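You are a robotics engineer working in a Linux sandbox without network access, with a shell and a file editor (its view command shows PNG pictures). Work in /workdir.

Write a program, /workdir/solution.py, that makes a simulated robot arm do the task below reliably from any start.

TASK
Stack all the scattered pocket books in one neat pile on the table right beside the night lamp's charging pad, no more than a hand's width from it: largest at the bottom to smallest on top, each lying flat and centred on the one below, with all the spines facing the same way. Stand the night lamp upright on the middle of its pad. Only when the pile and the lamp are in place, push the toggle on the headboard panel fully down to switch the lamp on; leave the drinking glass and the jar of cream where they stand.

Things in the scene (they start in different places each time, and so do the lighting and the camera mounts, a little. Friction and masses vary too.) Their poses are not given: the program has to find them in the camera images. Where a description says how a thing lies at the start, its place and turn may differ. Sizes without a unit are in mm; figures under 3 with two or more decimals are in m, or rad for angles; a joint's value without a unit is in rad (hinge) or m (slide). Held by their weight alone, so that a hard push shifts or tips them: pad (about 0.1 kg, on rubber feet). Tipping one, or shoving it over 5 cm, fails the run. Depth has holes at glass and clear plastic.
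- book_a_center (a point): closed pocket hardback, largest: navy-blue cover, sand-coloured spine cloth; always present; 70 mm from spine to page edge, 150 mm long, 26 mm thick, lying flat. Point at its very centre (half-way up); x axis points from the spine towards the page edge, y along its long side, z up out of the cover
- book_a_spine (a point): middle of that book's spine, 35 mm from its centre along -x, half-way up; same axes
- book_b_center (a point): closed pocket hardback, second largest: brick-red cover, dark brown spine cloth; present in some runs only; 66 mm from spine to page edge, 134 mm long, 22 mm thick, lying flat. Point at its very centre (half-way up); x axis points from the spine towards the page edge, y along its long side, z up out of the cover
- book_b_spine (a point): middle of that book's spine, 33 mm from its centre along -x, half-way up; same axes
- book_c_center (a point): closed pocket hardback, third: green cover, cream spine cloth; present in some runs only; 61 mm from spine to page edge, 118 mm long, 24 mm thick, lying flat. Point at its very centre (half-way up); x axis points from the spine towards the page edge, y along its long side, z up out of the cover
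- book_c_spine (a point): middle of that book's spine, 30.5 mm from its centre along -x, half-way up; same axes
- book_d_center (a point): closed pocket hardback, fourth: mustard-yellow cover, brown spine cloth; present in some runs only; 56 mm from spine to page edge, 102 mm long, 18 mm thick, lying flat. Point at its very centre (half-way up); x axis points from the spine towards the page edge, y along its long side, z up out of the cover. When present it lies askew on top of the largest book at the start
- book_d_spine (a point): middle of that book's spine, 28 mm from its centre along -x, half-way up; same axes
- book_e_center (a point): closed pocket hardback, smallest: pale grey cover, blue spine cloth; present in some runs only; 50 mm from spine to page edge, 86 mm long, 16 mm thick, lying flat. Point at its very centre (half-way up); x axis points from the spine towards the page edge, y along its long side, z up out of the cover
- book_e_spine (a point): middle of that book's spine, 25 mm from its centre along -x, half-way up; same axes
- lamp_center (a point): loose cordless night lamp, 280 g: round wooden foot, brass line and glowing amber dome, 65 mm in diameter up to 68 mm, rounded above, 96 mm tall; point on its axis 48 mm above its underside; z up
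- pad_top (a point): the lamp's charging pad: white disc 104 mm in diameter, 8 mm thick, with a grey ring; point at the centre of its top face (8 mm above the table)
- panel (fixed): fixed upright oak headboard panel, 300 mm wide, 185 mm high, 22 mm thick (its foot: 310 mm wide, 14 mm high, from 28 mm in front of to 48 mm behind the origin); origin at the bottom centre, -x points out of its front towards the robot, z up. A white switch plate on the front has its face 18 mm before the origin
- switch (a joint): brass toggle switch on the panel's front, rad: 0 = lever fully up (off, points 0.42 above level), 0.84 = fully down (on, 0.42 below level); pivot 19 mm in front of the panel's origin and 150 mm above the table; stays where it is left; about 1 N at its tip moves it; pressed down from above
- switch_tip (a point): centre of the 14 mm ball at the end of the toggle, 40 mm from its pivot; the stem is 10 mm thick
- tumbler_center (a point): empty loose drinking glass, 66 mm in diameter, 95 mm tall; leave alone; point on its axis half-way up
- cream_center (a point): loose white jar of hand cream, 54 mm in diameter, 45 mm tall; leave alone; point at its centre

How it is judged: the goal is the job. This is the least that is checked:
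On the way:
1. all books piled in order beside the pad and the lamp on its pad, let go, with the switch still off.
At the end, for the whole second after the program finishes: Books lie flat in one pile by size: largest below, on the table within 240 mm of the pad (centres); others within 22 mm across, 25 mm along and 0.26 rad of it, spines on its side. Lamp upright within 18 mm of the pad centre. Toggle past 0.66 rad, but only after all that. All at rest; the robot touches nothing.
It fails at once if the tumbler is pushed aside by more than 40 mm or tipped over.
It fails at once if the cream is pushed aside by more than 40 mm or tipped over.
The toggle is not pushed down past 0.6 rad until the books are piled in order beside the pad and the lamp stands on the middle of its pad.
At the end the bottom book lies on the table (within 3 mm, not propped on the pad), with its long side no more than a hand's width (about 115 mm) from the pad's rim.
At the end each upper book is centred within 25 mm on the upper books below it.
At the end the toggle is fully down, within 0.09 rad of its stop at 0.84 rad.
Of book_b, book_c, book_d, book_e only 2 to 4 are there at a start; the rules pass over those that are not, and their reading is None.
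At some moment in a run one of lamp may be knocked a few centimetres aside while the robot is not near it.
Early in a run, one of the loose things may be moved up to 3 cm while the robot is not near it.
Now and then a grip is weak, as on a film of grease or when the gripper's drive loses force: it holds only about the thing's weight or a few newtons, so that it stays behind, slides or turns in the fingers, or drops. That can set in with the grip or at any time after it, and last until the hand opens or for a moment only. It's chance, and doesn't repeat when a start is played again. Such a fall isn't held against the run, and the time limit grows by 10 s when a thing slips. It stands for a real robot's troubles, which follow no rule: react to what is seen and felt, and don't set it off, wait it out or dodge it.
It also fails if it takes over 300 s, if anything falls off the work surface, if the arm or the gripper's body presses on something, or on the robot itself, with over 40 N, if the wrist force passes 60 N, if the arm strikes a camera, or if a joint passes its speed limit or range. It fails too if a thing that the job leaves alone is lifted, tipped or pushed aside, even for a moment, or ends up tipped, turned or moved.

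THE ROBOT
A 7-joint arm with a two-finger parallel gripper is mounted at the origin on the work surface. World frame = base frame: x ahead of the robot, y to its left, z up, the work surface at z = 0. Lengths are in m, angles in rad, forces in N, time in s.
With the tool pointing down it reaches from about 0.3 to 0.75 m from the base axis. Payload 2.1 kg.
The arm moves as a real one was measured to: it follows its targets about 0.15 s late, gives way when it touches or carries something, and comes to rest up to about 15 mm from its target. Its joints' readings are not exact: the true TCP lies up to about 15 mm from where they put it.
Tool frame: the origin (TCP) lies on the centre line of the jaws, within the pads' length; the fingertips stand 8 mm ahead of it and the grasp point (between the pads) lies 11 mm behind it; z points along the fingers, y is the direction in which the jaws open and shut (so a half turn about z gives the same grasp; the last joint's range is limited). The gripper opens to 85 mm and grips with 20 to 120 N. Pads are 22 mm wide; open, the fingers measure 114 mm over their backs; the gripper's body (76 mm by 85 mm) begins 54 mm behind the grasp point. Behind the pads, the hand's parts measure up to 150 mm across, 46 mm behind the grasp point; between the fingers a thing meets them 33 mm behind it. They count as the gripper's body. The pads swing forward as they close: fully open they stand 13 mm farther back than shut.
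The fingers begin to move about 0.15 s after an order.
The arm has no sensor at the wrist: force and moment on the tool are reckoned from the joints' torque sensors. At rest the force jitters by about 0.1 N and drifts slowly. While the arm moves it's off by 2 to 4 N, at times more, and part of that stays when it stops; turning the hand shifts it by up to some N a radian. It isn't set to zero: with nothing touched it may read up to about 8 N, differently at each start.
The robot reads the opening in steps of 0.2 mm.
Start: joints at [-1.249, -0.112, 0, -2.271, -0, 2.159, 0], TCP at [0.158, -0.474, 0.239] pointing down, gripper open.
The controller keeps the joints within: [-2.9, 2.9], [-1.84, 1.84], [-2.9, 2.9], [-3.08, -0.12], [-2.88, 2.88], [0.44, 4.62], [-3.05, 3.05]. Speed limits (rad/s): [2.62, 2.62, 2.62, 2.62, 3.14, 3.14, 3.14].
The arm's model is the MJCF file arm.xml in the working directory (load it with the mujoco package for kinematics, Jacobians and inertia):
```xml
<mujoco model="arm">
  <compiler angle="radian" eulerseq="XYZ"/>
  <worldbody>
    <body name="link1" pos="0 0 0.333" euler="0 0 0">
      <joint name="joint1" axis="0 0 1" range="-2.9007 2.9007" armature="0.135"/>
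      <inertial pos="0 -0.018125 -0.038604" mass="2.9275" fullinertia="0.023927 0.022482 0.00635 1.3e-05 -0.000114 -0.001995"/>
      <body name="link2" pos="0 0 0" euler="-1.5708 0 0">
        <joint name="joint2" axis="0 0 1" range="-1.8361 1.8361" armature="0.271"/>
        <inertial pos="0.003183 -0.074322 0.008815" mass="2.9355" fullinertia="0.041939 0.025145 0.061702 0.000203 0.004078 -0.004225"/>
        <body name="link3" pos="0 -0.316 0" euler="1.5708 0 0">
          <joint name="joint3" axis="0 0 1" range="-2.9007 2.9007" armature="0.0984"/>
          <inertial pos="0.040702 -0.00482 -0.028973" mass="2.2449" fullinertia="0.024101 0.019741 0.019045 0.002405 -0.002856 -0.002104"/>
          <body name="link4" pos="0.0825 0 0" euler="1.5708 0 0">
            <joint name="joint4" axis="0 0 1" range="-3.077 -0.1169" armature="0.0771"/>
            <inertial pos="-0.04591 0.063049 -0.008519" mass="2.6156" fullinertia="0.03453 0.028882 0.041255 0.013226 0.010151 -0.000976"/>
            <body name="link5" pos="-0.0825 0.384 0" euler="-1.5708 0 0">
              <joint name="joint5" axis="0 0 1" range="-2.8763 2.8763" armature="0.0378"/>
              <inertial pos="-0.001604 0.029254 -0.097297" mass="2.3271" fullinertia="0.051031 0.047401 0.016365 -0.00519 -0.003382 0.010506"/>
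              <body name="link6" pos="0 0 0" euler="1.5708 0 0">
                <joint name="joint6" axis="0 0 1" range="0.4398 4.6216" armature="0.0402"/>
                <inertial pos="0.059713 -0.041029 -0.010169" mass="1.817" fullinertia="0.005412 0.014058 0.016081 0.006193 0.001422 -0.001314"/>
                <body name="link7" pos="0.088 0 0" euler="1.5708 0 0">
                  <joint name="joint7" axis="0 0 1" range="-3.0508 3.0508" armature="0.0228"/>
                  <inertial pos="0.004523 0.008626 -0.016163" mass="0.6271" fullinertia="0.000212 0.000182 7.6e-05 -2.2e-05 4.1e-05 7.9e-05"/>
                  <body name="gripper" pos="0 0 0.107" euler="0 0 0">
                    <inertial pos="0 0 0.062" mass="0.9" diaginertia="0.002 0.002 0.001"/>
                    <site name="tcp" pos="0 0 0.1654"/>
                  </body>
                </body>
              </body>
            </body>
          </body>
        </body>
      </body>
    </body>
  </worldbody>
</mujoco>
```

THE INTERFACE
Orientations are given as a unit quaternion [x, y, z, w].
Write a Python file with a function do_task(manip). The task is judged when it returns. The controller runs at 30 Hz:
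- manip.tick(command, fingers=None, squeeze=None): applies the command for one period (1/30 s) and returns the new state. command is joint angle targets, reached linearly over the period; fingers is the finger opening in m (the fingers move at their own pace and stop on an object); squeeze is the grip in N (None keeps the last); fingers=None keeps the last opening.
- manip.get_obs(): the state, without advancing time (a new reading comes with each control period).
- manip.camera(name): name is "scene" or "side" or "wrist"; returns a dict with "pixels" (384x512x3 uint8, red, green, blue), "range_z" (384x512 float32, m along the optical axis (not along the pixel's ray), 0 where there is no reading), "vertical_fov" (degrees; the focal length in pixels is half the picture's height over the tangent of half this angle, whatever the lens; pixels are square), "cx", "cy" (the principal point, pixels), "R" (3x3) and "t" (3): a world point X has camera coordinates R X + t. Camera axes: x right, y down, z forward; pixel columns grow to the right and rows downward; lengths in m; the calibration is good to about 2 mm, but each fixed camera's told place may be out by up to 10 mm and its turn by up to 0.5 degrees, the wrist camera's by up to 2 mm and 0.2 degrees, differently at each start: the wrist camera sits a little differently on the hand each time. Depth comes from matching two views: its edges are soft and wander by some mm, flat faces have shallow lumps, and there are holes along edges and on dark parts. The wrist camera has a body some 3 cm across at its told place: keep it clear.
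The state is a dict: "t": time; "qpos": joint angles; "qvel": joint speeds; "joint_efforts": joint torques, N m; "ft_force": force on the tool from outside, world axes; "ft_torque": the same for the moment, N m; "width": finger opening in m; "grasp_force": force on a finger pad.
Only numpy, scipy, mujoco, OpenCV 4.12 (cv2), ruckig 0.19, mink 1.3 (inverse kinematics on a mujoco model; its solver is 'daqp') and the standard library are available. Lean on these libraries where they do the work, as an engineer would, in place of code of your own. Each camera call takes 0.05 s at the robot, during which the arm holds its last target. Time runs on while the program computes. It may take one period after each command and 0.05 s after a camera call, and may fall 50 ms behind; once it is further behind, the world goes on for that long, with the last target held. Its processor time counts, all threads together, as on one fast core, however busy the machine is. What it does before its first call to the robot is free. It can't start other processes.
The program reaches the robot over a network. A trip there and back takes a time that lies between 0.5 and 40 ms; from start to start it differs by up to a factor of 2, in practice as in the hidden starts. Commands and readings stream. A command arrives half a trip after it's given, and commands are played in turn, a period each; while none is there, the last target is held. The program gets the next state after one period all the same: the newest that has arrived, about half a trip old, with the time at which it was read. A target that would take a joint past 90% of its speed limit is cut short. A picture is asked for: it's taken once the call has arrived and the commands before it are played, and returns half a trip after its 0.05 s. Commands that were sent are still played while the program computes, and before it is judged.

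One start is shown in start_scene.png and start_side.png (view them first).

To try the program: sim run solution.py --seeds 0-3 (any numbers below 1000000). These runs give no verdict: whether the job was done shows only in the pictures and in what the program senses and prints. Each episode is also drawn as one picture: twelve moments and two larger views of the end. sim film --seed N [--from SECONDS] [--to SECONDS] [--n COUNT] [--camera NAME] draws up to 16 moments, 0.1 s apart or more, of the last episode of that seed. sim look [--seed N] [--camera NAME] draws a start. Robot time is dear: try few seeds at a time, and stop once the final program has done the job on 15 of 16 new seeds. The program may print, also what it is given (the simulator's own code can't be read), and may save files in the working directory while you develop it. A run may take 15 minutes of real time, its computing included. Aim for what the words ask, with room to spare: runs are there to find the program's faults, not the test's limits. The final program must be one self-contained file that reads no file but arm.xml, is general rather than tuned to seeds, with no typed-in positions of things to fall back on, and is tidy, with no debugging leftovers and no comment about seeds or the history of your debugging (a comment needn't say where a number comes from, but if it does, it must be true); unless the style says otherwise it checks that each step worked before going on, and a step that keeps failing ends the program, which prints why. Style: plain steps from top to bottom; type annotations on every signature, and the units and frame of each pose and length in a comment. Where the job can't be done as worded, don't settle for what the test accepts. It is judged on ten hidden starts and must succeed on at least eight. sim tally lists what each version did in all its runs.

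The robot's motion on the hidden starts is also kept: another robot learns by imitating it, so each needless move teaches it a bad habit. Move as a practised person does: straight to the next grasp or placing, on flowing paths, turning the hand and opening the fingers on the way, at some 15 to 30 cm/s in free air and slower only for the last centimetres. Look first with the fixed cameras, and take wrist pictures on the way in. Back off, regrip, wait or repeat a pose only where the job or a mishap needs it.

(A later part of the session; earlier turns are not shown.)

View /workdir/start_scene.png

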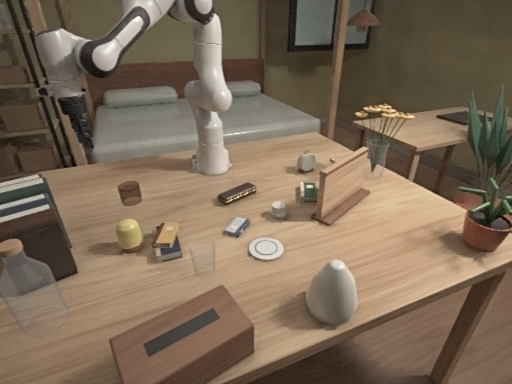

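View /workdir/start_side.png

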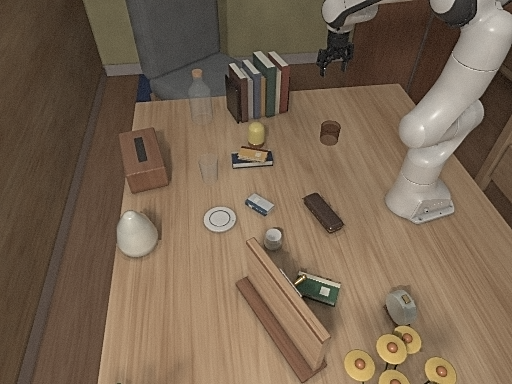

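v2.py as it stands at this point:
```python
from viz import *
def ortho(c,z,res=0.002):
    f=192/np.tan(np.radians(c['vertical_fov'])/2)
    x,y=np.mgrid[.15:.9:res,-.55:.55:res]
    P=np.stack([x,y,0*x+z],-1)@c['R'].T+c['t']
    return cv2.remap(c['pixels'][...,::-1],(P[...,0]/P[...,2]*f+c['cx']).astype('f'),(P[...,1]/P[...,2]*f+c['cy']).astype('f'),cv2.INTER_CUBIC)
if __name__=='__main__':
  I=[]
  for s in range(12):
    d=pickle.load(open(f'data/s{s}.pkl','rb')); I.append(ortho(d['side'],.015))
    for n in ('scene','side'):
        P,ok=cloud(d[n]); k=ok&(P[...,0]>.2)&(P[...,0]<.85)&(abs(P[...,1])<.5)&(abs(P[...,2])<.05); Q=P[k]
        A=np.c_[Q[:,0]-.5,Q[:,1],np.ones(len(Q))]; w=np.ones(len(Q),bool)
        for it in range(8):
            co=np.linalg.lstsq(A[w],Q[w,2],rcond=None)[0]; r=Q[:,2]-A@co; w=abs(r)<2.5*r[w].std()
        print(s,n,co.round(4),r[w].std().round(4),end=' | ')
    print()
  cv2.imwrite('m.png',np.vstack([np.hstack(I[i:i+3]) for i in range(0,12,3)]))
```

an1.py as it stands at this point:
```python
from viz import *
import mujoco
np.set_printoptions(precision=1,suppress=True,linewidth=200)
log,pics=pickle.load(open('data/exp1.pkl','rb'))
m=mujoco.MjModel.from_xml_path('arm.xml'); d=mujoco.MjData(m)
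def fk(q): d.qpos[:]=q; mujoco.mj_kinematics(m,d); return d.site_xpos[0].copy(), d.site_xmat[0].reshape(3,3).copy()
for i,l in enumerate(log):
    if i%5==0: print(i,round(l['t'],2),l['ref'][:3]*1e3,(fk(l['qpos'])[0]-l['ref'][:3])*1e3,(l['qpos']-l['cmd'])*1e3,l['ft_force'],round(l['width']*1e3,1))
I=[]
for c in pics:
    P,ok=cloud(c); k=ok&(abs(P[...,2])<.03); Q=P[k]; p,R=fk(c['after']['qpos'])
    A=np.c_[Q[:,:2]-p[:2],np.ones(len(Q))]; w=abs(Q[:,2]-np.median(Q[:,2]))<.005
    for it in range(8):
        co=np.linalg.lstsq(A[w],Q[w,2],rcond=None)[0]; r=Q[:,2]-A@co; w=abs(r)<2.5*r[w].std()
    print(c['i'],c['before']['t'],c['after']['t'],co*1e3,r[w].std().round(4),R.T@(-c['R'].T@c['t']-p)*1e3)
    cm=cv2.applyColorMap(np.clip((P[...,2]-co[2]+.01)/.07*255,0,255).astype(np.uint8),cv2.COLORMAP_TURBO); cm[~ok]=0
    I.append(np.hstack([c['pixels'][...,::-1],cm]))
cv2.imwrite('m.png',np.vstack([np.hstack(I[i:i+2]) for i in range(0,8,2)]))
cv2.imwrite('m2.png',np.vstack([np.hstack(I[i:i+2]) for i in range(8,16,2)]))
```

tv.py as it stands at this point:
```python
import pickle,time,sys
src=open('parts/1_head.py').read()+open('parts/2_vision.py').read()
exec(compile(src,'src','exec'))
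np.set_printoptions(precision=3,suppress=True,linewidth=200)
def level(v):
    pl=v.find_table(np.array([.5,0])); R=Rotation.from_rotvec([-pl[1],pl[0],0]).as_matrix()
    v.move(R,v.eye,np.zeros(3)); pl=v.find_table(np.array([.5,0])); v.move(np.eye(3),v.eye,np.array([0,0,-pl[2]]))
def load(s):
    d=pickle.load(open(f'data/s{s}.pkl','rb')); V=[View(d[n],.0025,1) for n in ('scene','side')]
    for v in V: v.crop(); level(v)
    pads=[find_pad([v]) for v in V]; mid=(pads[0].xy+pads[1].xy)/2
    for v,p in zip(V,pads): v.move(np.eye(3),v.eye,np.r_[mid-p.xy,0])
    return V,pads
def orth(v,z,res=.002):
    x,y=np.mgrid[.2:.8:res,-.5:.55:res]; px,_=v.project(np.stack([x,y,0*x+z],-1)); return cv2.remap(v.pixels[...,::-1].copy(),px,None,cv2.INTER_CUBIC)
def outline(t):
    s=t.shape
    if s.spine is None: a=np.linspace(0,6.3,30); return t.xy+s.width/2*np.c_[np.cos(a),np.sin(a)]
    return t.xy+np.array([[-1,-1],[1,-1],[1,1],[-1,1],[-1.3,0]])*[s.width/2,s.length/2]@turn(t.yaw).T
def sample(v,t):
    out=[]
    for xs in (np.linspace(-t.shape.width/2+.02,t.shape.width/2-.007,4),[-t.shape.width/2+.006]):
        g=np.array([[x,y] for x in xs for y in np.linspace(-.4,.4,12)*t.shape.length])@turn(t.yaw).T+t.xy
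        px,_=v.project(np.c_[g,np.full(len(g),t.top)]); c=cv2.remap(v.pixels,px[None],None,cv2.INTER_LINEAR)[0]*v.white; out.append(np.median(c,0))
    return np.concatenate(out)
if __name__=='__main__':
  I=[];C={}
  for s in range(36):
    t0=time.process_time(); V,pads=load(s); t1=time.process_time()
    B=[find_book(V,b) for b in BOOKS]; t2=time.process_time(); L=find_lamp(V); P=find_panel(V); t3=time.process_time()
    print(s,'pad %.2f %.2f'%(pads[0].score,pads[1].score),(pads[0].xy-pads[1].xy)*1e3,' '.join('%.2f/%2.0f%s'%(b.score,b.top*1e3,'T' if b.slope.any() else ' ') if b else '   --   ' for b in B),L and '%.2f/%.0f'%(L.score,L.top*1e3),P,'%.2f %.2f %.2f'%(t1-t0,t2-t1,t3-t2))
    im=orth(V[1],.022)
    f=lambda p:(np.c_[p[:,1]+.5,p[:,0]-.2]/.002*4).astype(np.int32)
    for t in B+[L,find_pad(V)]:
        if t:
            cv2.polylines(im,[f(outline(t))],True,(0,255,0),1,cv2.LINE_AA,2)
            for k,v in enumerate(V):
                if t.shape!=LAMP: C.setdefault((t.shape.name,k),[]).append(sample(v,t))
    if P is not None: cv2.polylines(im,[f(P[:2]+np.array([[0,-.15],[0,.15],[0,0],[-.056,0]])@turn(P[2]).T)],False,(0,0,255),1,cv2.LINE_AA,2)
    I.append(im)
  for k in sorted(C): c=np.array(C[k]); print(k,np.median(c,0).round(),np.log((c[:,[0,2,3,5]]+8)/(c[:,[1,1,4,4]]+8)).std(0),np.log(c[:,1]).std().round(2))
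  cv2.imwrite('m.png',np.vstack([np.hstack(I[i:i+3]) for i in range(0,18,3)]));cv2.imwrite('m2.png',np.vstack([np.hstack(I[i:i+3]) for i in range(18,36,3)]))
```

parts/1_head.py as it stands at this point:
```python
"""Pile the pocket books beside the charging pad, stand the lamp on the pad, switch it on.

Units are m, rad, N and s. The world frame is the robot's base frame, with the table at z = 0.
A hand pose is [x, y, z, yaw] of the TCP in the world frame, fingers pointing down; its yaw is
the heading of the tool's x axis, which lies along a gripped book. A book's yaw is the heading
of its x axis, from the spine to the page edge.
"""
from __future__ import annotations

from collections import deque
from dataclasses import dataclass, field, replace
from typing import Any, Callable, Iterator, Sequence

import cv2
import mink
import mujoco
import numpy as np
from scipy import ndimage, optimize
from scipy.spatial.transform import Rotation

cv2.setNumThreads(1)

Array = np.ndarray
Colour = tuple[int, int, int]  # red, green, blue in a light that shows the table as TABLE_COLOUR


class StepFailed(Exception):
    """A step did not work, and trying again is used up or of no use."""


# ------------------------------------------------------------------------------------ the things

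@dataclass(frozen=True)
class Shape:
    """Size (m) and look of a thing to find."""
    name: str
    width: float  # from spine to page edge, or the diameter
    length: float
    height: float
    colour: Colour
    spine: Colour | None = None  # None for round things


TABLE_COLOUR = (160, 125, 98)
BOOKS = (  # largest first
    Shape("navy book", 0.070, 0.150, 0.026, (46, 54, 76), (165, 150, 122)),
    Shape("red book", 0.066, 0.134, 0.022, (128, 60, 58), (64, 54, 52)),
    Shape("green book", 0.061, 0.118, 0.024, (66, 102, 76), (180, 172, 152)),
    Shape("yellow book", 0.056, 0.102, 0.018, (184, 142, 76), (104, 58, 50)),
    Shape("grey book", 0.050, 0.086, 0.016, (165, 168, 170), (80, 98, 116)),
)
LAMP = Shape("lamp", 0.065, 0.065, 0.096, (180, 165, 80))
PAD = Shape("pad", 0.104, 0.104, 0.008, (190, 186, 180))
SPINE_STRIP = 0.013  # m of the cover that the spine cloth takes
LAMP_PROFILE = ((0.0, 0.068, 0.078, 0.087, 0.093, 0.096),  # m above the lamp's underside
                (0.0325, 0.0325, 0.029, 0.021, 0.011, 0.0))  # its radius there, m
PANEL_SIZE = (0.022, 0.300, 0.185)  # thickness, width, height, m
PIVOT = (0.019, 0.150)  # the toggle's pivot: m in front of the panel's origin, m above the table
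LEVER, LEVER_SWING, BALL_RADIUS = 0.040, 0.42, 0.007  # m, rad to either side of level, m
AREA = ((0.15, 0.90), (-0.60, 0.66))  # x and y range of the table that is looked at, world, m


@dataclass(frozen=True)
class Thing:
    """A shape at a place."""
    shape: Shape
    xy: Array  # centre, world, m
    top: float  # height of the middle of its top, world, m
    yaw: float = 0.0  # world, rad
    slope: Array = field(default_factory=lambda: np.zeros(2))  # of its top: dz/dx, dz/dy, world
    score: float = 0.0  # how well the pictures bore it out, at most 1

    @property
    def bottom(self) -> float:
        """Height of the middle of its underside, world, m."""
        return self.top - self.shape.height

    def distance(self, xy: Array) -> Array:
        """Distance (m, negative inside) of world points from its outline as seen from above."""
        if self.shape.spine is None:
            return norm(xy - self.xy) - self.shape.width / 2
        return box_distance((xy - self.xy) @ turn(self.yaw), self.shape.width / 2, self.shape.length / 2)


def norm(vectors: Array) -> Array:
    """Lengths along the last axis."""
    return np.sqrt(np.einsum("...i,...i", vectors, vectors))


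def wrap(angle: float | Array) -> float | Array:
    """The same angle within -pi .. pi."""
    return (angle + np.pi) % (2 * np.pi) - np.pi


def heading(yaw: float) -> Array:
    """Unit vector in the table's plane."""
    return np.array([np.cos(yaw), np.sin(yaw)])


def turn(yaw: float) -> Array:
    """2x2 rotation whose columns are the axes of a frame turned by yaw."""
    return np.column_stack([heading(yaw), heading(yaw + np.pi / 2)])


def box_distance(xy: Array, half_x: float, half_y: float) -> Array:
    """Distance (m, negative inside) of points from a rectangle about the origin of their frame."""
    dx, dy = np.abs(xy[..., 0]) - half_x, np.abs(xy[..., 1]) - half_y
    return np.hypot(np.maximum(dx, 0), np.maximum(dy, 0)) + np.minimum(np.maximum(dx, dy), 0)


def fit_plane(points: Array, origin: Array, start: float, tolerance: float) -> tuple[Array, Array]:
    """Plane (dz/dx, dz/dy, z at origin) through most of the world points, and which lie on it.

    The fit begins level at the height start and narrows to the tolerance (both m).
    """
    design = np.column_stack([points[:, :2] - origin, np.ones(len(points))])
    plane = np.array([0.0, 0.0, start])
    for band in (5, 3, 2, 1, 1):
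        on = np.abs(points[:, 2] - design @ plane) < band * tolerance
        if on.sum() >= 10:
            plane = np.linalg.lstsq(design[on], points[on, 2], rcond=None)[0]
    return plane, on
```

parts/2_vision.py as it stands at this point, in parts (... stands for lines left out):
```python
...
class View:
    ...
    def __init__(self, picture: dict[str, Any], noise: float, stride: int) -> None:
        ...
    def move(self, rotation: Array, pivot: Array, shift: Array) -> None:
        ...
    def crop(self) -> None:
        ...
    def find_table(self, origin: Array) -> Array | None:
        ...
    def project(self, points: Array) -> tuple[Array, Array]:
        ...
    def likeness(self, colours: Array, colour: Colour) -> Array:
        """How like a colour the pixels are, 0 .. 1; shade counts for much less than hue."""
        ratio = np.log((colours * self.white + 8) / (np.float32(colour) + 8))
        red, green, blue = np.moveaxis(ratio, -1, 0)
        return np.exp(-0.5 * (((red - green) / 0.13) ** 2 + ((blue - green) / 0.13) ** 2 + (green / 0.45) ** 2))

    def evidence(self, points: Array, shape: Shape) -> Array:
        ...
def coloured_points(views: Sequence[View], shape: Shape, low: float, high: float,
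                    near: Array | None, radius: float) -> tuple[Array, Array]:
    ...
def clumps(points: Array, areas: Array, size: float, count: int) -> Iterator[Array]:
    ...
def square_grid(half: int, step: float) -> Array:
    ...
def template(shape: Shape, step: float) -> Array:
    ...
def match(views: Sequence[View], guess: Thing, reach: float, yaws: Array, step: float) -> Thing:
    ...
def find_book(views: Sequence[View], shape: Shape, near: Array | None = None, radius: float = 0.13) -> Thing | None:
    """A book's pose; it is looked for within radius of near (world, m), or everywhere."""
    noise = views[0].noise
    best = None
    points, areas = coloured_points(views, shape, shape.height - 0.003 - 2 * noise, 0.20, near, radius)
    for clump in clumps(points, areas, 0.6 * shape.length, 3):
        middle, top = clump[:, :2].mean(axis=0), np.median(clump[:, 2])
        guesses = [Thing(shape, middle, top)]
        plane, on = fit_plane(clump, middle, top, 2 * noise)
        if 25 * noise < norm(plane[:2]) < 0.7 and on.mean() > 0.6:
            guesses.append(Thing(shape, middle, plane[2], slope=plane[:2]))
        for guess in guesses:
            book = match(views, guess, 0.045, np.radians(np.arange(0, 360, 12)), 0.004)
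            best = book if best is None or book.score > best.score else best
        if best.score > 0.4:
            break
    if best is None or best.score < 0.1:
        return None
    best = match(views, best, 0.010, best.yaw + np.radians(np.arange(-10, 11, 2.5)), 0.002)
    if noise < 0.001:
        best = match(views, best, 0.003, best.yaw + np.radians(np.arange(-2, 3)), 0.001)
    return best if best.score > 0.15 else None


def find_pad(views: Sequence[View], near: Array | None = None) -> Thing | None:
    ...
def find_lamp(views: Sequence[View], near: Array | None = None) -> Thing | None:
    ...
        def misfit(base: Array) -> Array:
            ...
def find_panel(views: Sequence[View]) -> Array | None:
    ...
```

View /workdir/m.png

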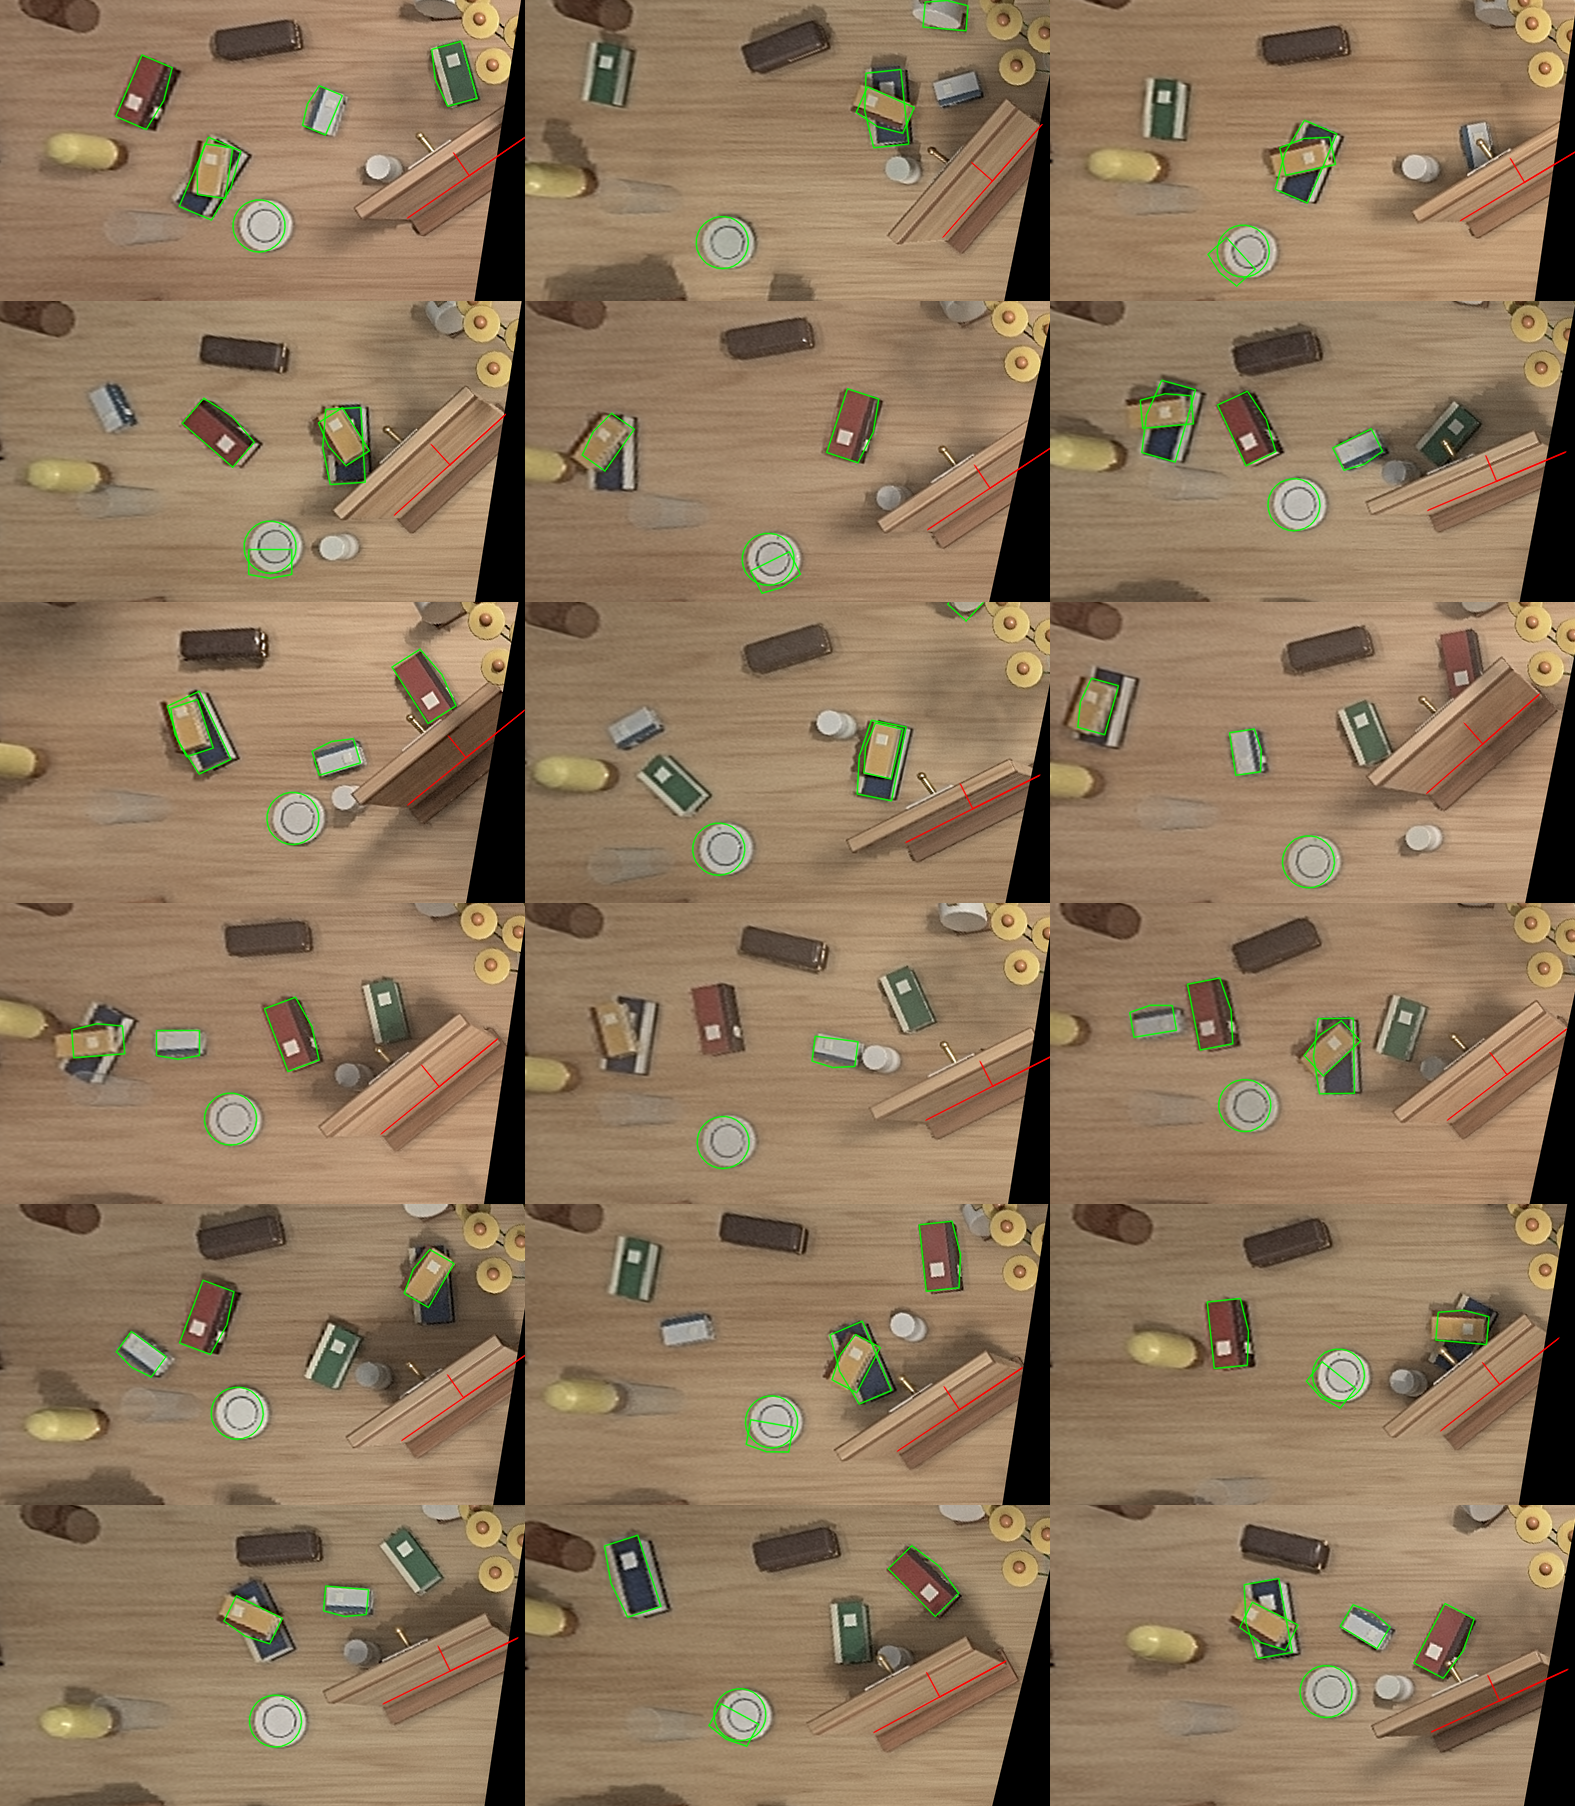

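```bash
cd /workdir; export OPENBLAS_NUM_THREADS=1; cat > col.py <<'E'
from tv import *
def plot(cols):
    c=np.vstack(cols); l=np.log(c+8); im=np.full((700,700,3),255,np.uint8)
    for g in np.arange(-1,1.01,.2):
        p=int(350+g*330); cv2.line(im,(p,0),(p,700),(200,200,200)); cv2.line(im,(0,p),(700,p),(200,200,200)); cv2.putText(im,'%.1f'%g,(p,12),0,.4,(0,0,0)); cv2.putText(im,'%.1f'%g,(0,p),0,.4,(0,0,0))
    u=np.clip(350+330*(l[:,0]-l[:,1]),0,699).astype(int); v=np.clip(350+330*(l[:,2]-l[:,1]),0,699).astype(int)
    im[v,u]=np.clip(c[:,::-1],0,255); return im
W=[[],[],[]];Rw=[[],[],[]]
for s in range(36):
    d=pickle.load(open(f'data/s{s}.pkl','rb')); V,_=load(s); w=View(d['wrist'],.0007,3); w.find_table(np.array([.15,-.47]))
    print(s,[(TABLE_COLOUR/v.white).round() for v in V+[w]])
    for k,v in enumerate(V):
        p=v.points; m=(p[:,2]>.012)&(p[:,2]<.1)&(p[:,0]>.28)&(p[:,0]<.62)&(p[:,1]>-.42)&(p[:,1]<.25)
        W[k].append((v.colours[m]*v.white)[::2]); Rw[k].append(v.colours[m][::2]*1.)
log,pics=pickle.load(open('data/exp1.pkl','rb'))
for c in pics[:14]:
    v=View(c,.0007,3); pl=v.find_table(v.eye[:2]); p=v.points; h=p[:,2]-(p[:,:2]-v.eye[:2])@pl[:2]-pl[2]; m=(h>.006)&(h<.1)&(v.depth[::3,::3][v.depth[::3,::3]>0]>.17)
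    print((TABLE_COLOUR/v.white).round())
    W[2].append(v.colours[m]*v.white); Rw[2].append(v.colours[m]*1.)
cv2.imwrite('m.png',np.vstack([np.hstack([plot(x) for x in W]),np.hstack([plot(x) for x in Rw])]))
E
python col.py
```

View /workdir/m.png

```text
0 [array([141., 118.,  97.]), array([163., 131., 104.]), array([136., 109.,  88.])]
1 [array([161., 136., 108.]), array([157., 132., 103.]), array([130., 108.,  86.])]
2 [array([150., 125.,  98.]), array([166., 135., 103.]), array([135., 111.,  87.])]
3 [array([160., 136., 108.]), array([162., 137., 107.]), array([135., 111.,  87.])]
4 [array([146., 122.,  98.]), array([156., 128., 100.]), array([136., 110.,  88.])]
5 [array([143., 123.,  98.]), array([158., 134., 106.]), array([134., 112.,  89.])]
6 [array([156., 132., 108.]), array([164., 135., 106.]), array([149., 122.,  98.])]
7 [array([149., 124.,  99.]), array([155., 129., 100.]), array([136., 112.,  87.])]
8 [array([163., 139., 112.]), array([169., 138., 110.]), array([135., 111.,  89.])]
9 [array([173., 142., 114.]), array([165., 134., 106.]), array([135., 110.,  89.])]
10 [array([154., 130., 104.]), array([161., 134., 105.]), array([145., 118.,  91.])]
11 [array([164., 134., 107.]), array([161., 130., 102.]), array([136., 109.,  87.])]
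12 [array([140., 119.,  96.]), array([148., 124.,  98.]), array([132., 109.,  88.])]
13 [array([148., 127., 101.]), array([157., 131., 102.]), array([139., 115.,  91.])]
14 [array([153., 130., 104.]), array([156., 131., 102.]), array([128., 108.,  86.])]
15 [array([149., 129., 105.]), array([153., 132., 104.]), array([129., 109.,  88.])]
16 [array([150., 129., 101.]), array([154., 130., 101.]), array([135., 113.,  89.])]
17 [array([144., 125., 101.]), array([158., 133., 106.]), array([125., 105.,  85.])]
18 [array([136., 118.,  93.]), array([153., 131., 101.]), array([129., 110.,  87.])]
19 [array([148., 124., 100.]), array([152., 125.,  98.]), array([132., 108.,  87.])]
20 [array([154., 132., 106.]), array([148., 125.,  98.]), array([132., 109.,  86.])]
21 [array([146., 122.,  98.]), array([163., 134., 105.]), array([130., 106.,  85.])]
22 [array([154., 136., 112.]), array([161., 138., 110.]), array([134., 115.,  93.])]
23 [array([148., 129., 102.]), array([151., 128.,  99.]), array([137., 115.,  89.])]
24 [array([158., 138., 110.]), array([154., 132., 101.]), array([134., 113.,  89.])]
25 [array([160., 134., 108.]), array([165., 136., 108.]), array([134., 110.,  89.])]
26 [array([163., 139., 110.]), array([160., 135., 104.]), array([135., 112.,  88.])]
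27 [array([162., 141., 113.]), array([156., 132., 103.]), array([131., 110.,  85.])]
28 [array([146., 127., 103.]), array([156., 133., 104.]), array([135., 115.,  91.])]
29 [array([166., 139., 112.]), array([156., 130., 102.]), array([141., 117.,  94.])]
30 [array([144., 124.,  97.]), array([154., 130., 100.]), array([136., 116.,  91.])]
31 [array([150., 130., 102.]), array([151., 128.,  98.]), array([127., 108.,  84.])]
32 [array([159., 138., 111.]), array([151., 128., 101.]), array([129., 109.,  87.])]
33 [array([158., 135., 108.]), array([151., 126.,  98.]), array([134., 110.,  86.])]
34 [array([147., 127., 102.]), array([160., 133., 104.]), array([134., 111.,  88.])]
35 [array([145., 124., 100.]), array([148., 126.,  99.]), array([128., 109.,  89.])]
[143. 116.  94.]
[131. 106.  86.]
[138. 112.  91.]
[143. 115.  93.]
[145. 116.  94.]
[150. 121.  98.]
[149. 121.  98.]
[139. 113.  92.]
[133. 108.  88.]
[123.  99.  80.]
[128. 104.  84.]
[130. 105.  85.]
[141. 115.  94.]
[160. 131. 107.]
```

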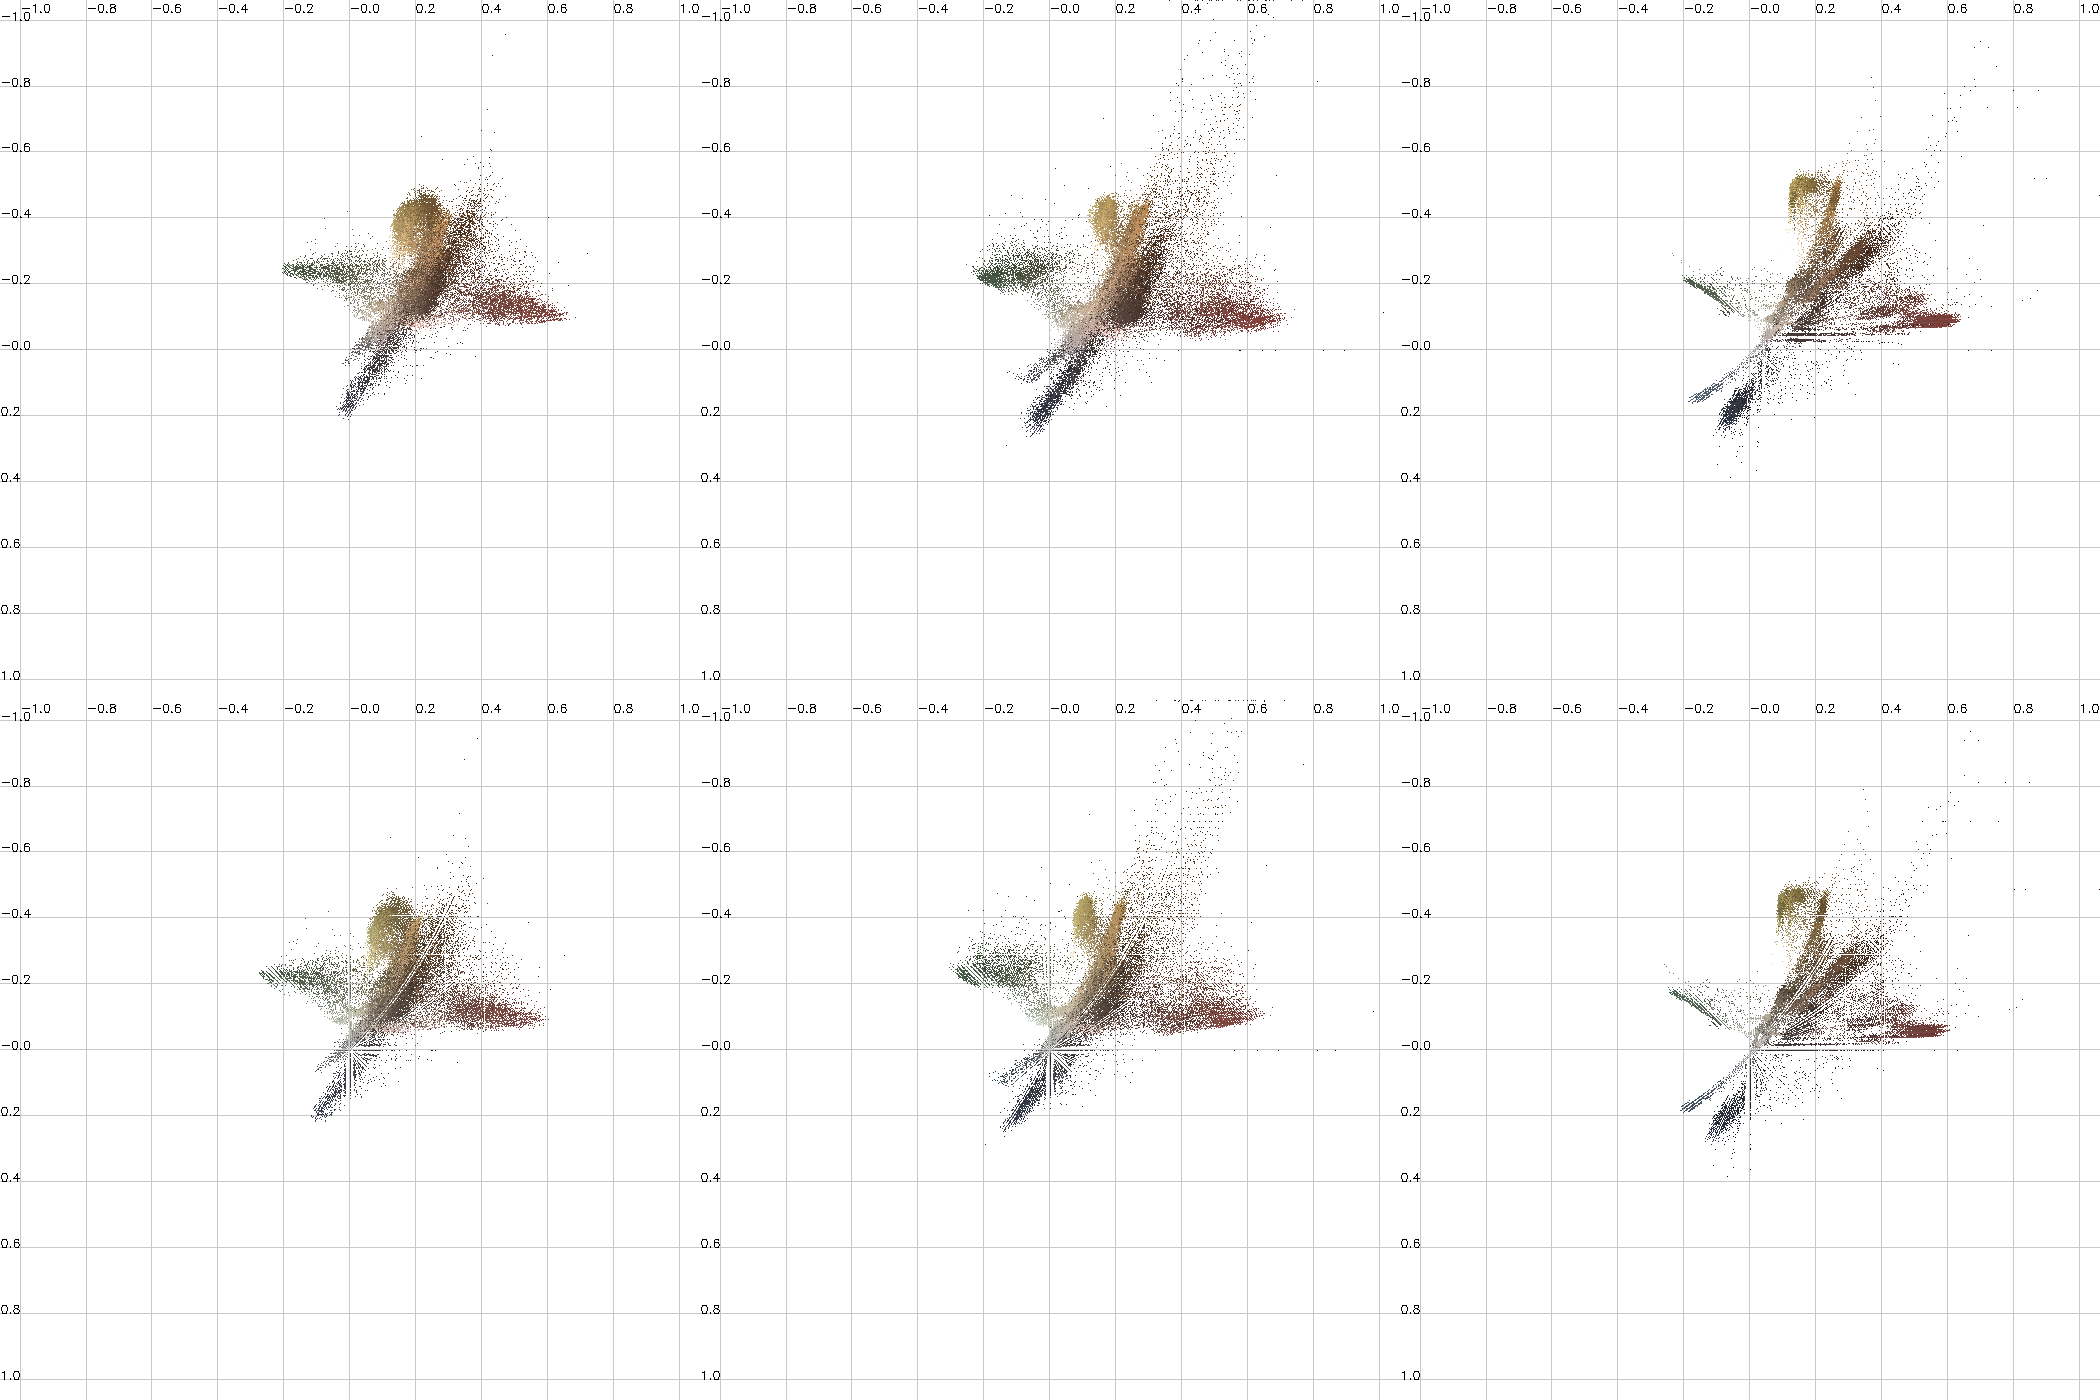

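```bash
cd /workdir; export OPENBLAS_NUM_THREADS=1; python - <<'E'
import re
p='parts/1_head.py'; s=open(p).read()
s=s.replace("(160, 125, 98)","(158, 132, 104)")
s=s.replace("(46, 54, 76), (165, 150, 122)","(50, 55, 67), (172, 158, 132)")
s=s.replace("(128, 60, 58), (64, 54, 52)","(124, 72, 65), (70, 60, 55)")
s=s.replace("(66, 102, 76), (180, 172, 152)","(74, 92, 73), (195, 188, 168)")
s=s.replace("(184, 142, 76), (104, 58, 50)","(182, 148, 97), (92, 64, 52)")
s=s.replace("(165, 168, 170), (80, 98, 116)","(176, 175, 171), (86, 98, 106)")
s=s.replace("(180, 165, 80)","(170, 153, 96)").replace("(190, 186, 180)","(186, 180, 170)")
open(p,'w').write(s)
p='parts/2_vision.py'; s=open(p).read()
s=s.replace("/ 0.13) ** 2 + ((blue - green) / 0.13)","/ 0.10) ** 2 + ((blue - green) / 0.10)")
s=s.replace("top = clump[:, :2].mean(axis=0), np.median(clump[:, 2])","top = clump[:, :2].mean(axis=0), max(np.median(clump[:, 2]), shape.height)")
open(p,'w').write(s)
E
python tv.py; python - <<'E'
from tv import *
import cProfile,pstats
def f():
    V,p=load(0); [find_book(V,b) for b in BOOKS]; find_lamp(V); find_panel(V)
cProfile.run('f()','/tmp/p'); pstats.Stats('/tmp/p').sort_stats('tottime').print_stats(10)
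E
```

```text
0 pad 0.82 0.76 [ 0.433 -6.576] 0.20/26  0.45/21T 0.62/24T 0.55/42  0.18/87  0.88/95 [0.551 0.438 0.601] 0.19 3.05 0.03
1 pad 0.82 0.74 [ 3.512 -4.781] 0.27/25T    --    0.59/24  0.59/43  0.31/66  0.91/97 [0.562 0.434 0.848] 0.17 3.57 0.02
2 pad 0.80 0.68 [-7.787 -5.182] 0.30/26     --    0.42/24  0.52/42  0.16/86  0.94/96 [0.564 0.448 0.539] 0.15 3.27 0.02
3 pad 0.78 0.73 [ 0.856 -7.556] 0.24/22T 0.53/22     --    0.55/42  0.24/75  0.89/97 [0.527 0.399 0.737] 0.16 3.07 0.02
4 pad 0.81 0.77 [-5.33  3.2 ] 0.23/26  0.56/22     --    0.51/42  0.18/89  0.94/96 [0.574 0.429 0.587] 0.13 2.37 0.03
5 pad 0.75 0.66 [5.57  1.693] 0.29/26  0.49/22  0.53/24  0.47/42  0.61/16  0.94/95 [0.56  0.393 0.4  ] 0.16 2.74 0.03
6 pad 0.76 0.79 [ 3.657 -8.701] 0.17/33T 0.42/21T    --    0.51/44T 0.17/85  0.92/98 [0.511 0.431 0.68 ] 0.16 3.22 0.02
7 pad 0.75 0.75 [-5.767  1.403] 0.26/26     --    0.62/24  0.60/44  0.28/72  0.90/96 [0.613 0.395 0.465] 0.17 2.35 0.02
8 pad 0.79 0.67 [8.903 3.665]    --    0.36/22  0.61/24  0.47/41  0.24/73  0.93/96 [0.483 0.364 0.723] 0.16 1.88 0.02
9 pad 0.77 0.68 [-7.158 -7.024] 0.21/26  0.43/22  0.60/24  0.47/44T 0.25/71  0.85/96 [0.567 0.378 0.685] 0.16 2.93 0.02
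10 pad 0.81 0.72 [-0.931 -7.962]    --    0.34/22  0.60/23T 0.50/44  0.41/16  0.92/97 [0.566 0.435 0.47 ] 0.15 2.60 0.03
11 pad 0.82 0.71 [-8.777 -1.393] 0.29/26  0.45/23  0.67/24  0.59/43  0.26/188  0.82/96 [0.543 0.413 0.652] 0.18 2.94 0.02
12 pad 0.80 0.72 [-0.857 -9.779] 0.27/26  0.48/22  0.68/24  0.52/42  0.58/16  0.85/96 [0.587 0.426 0.604] 0.16 3.06 0.03
13 pad 0.79 0.70 [-6.134 -2.198] 0.32/26  0.41/22  0.65/24  0.62/41  0.21/73  0.95/97 [0.61  0.368 0.589] 0.17 3.19 0.02
14 pad 0.75 0.80 [-4.108 -3.634] 0.18/23T 0.53/22     --    0.51/44  0.24/74  0.90/96 [0.56  0.399 0.664] 0.11 3.56 0.03
15 pad 0.75 0.63 [  2.415 -15.688] 0.26/26     --    0.61/24  0.58/42  0.60/16  0.94/97 [0.531 0.4   0.457] 0.17 3.00 0.02
16 pad 0.77 0.76 [ 3.352 -1.887] 0.45/26  0.48/22  0.62/24     --    0.23/69  0.86/96 [0.583 0.329 0.495] 0.15 2.41 0.02
17 pad 0.80 0.79 [ 2.511 -9.08 ] 0.23/27  0.52/22     --    0.57/44  0.24/67  0.92/98 [0.591 0.398 0.43 ] 0.16 2.83 0.02
18 pad 0.82 0.77 [5.49  0.326] 0.18/196  0.54/22  0.43/24  0.52/45  0.29/67  0.91/96 [0.49  0.42  0.535] 0.16 3.14 0.02
19 pad 0.78 0.63 [-14.108  -2.501] 0.29/26  0.45/22  0.62/24  0.51/42  0.27/65  0.95/96 [0.507 0.358 0.341] 0.16 2.94 0.02
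20 pad 0.82 0.74 [-6.883 -2.43 ] 0.25/26  0.57/22  0.56/24  0.54/41  0.24/69  0.94/97 [0.603 0.348 0.507] 0.17 3.65 0.02
21 pad 0.82 0.73 [ 2.552 -9.966] 0.19/27T 0.36/22  0.65/23T 0.53/41  0.24/69  0.90/97 [0.625 0.335 0.539] 0.15 3.97 0.02
22 pad 0.82 0.73 [-5.897  4.974]    --    0.38/21T 0.54/24  0.54/42  0.18/84  0.92/97 [0.585 0.373 0.503] 0.23 1.88 0.02
23 pad 0.77 0.71 [-6.736  6.886] 0.50/26     --    0.65/23T    --    0.18/90  0.93/95 [0.541 0.44  0.727] 0.16 2.30 0.02
24 pad 0.75 0.76 [-7.149  6.149] 0.56/26  0.51/22     --    0.15/65  0.23/67  0.89/100 [0.549 0.46  0.815] 0.16 2.15 0.03
25 pad 0.81 0.68 [  7.588 -13.538] 0.17/194  0.44/22  0.57/24  0.61/43  0.24/67  0.93/95 [0.533 0.453 0.611] 0.16 2.93 0.02
26 pad 0.79 0.70 [0.234 1.651] 0.21/35T 0.43/22  0.64/22T 0.50/43T 0.24/187  0.94/96 [0.624 0.285 0.493] 0.15 3.35 0.02
27 pad 0.82 0.74 [ 6.315 -0.719] 0.32/26  0.61/21T 0.59/24  0.47/42  0.24/68  0.91/98 [0.53  0.405 0.593] 0.17 2.66 0.03
28 pad 0.80 0.75 [ 3.811 -2.852] 0.18/28  0.54/22  0.60/25  0.53/40  0.19/88  0.93/97 [0.57  0.339 0.263] 0.17 3.37 0.03
29 pad 0.78 0.62 [  9.066 -11.283] 0.22/26  0.48/22  0.54/24  0.66/42  0.26/66  0.94/96 [0.526 0.369 0.487] 0.17 3.16 0.03
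30 pad 0.79 0.75 [0.339 2.051] 0.28/26  0.47/22     --    0.56/43  0.25/75  0.85/96 [0.542 0.443 0.654] 0.17 2.61 0.03
31 pad 0.83 0.75 [1.875 1.186] 0.19/26  0.49/22  0.52/24  0.48/42  0.20/71  0.88/98 [0.599 0.354 0.646] 0.15 2.43 0.03
32 pad 0.73 0.77 [-9.828 -1.356] 0.21/27  0.58/22     --    0.60/43  0.22/72  0.93/99 [0.582 0.425 0.625] 0.17 2.14 0.02
33 pad 0.77 0.70 [4.841 0.881]    --    0.50/22  0.51/24  0.59/42  0.16/88  0.91/98 [0.593 0.405 0.539] 0.16 1.66 0.02
34 pad 0.78 0.72 [ 9.054 -7.02 ] 0.40/27  0.43/22     --       --    0.19/73  0.91/97 [0.491 0.408 0.597] 0.15 2.11 0.03
35 pad 0.79 0.65 [  2.25  -15.797] 0.33/26  0.48/22  0.62/24  0.52/41  0.21/66  0.86/98 [0.539 0.472 0.833] 0.16 3.52 0.03
('green book', 0) [ 86. 100.  77. 175. 167. 142.] [0.065 0.017 0.017 0.015] 0.14
('green book', 1) [ 71.  90.  70. 191. 186. 166.] [0.048 0.021 0.016 0.01 ] 0.15
('grey book', 0) [160. 149. 131. 150. 137. 120.] [0.024 0.03  0.045 0.059] 0.14
('grey book', 1) [174. 164. 154. 162. 147. 130.] [0.023 0.035 0.052 0.081] 0.13
('navy book', 0) [109.  90.  77. 136. 120.  94.] [0.089 0.137 0.044 0.063] 0.25
('navy book', 1) [122. 102.  84. 164. 146. 107.] [0.09  0.209 0.063 0.098] 0.32
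('pad', 0) [191. 183. 172. 179. 166. 147.] [0.02  0.017 0.025 0.022] 0.06
('pad', 1) [182. 177. 169. 166. 150. 133.] [0.017 0.018 0.028 0.033] 0.06
('red book', 0) [129.  80.  70.  86.  65.  53.] [0.068 0.019 0.068 0.038] 0.17
('red book', 1) [126.  73.  66.  80.  64.  56.] [0.051 0.021 0.037 0.03 ] 0.11
('yellow book', 0) [183. 150. 105.  95.  70.  52.] [0.014 0.021 0.046 0.064] 0.09
('yellow book', 1) [175. 144.  99.  88.  60.  43.] [0.019 0.019 0.07  0.147] 0.08
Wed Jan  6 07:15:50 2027    /tmp/p

         26417 function calls (26351 primitive calls) in 3.288 seconds

   Ordered by: internal time
   List reduced from 376 to 10 due to restriction <10>

   ncalls  tottime  percall  cumtime  percall filename:lineno(function)
      441    3.010    0.007    3.010    0.007 {matchTemplate}
      441    0.032    0.000    0.032    0.000 {warpAffine}
        2    0.026    0.013    0.037    0.019 src:130(__init__)
       24    0.020    0.001    3.149    0.131 src:247(match)
       98    0.016    0.000    0.019    0.000 src:177(likeness)
        6    0.014    0.002    0.014    0.002 src:146(move)
      441    0.014    0.000    0.014    0.000 {getRotationMatrix2D}
      441    0.009    0.000    0.009    0.000 {minMaxLoc}
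       42    0.009    0.000    0.010    0.000 src:171(project)
        2    0.009    0.004    0.009    0.004 src:152(crop)
```

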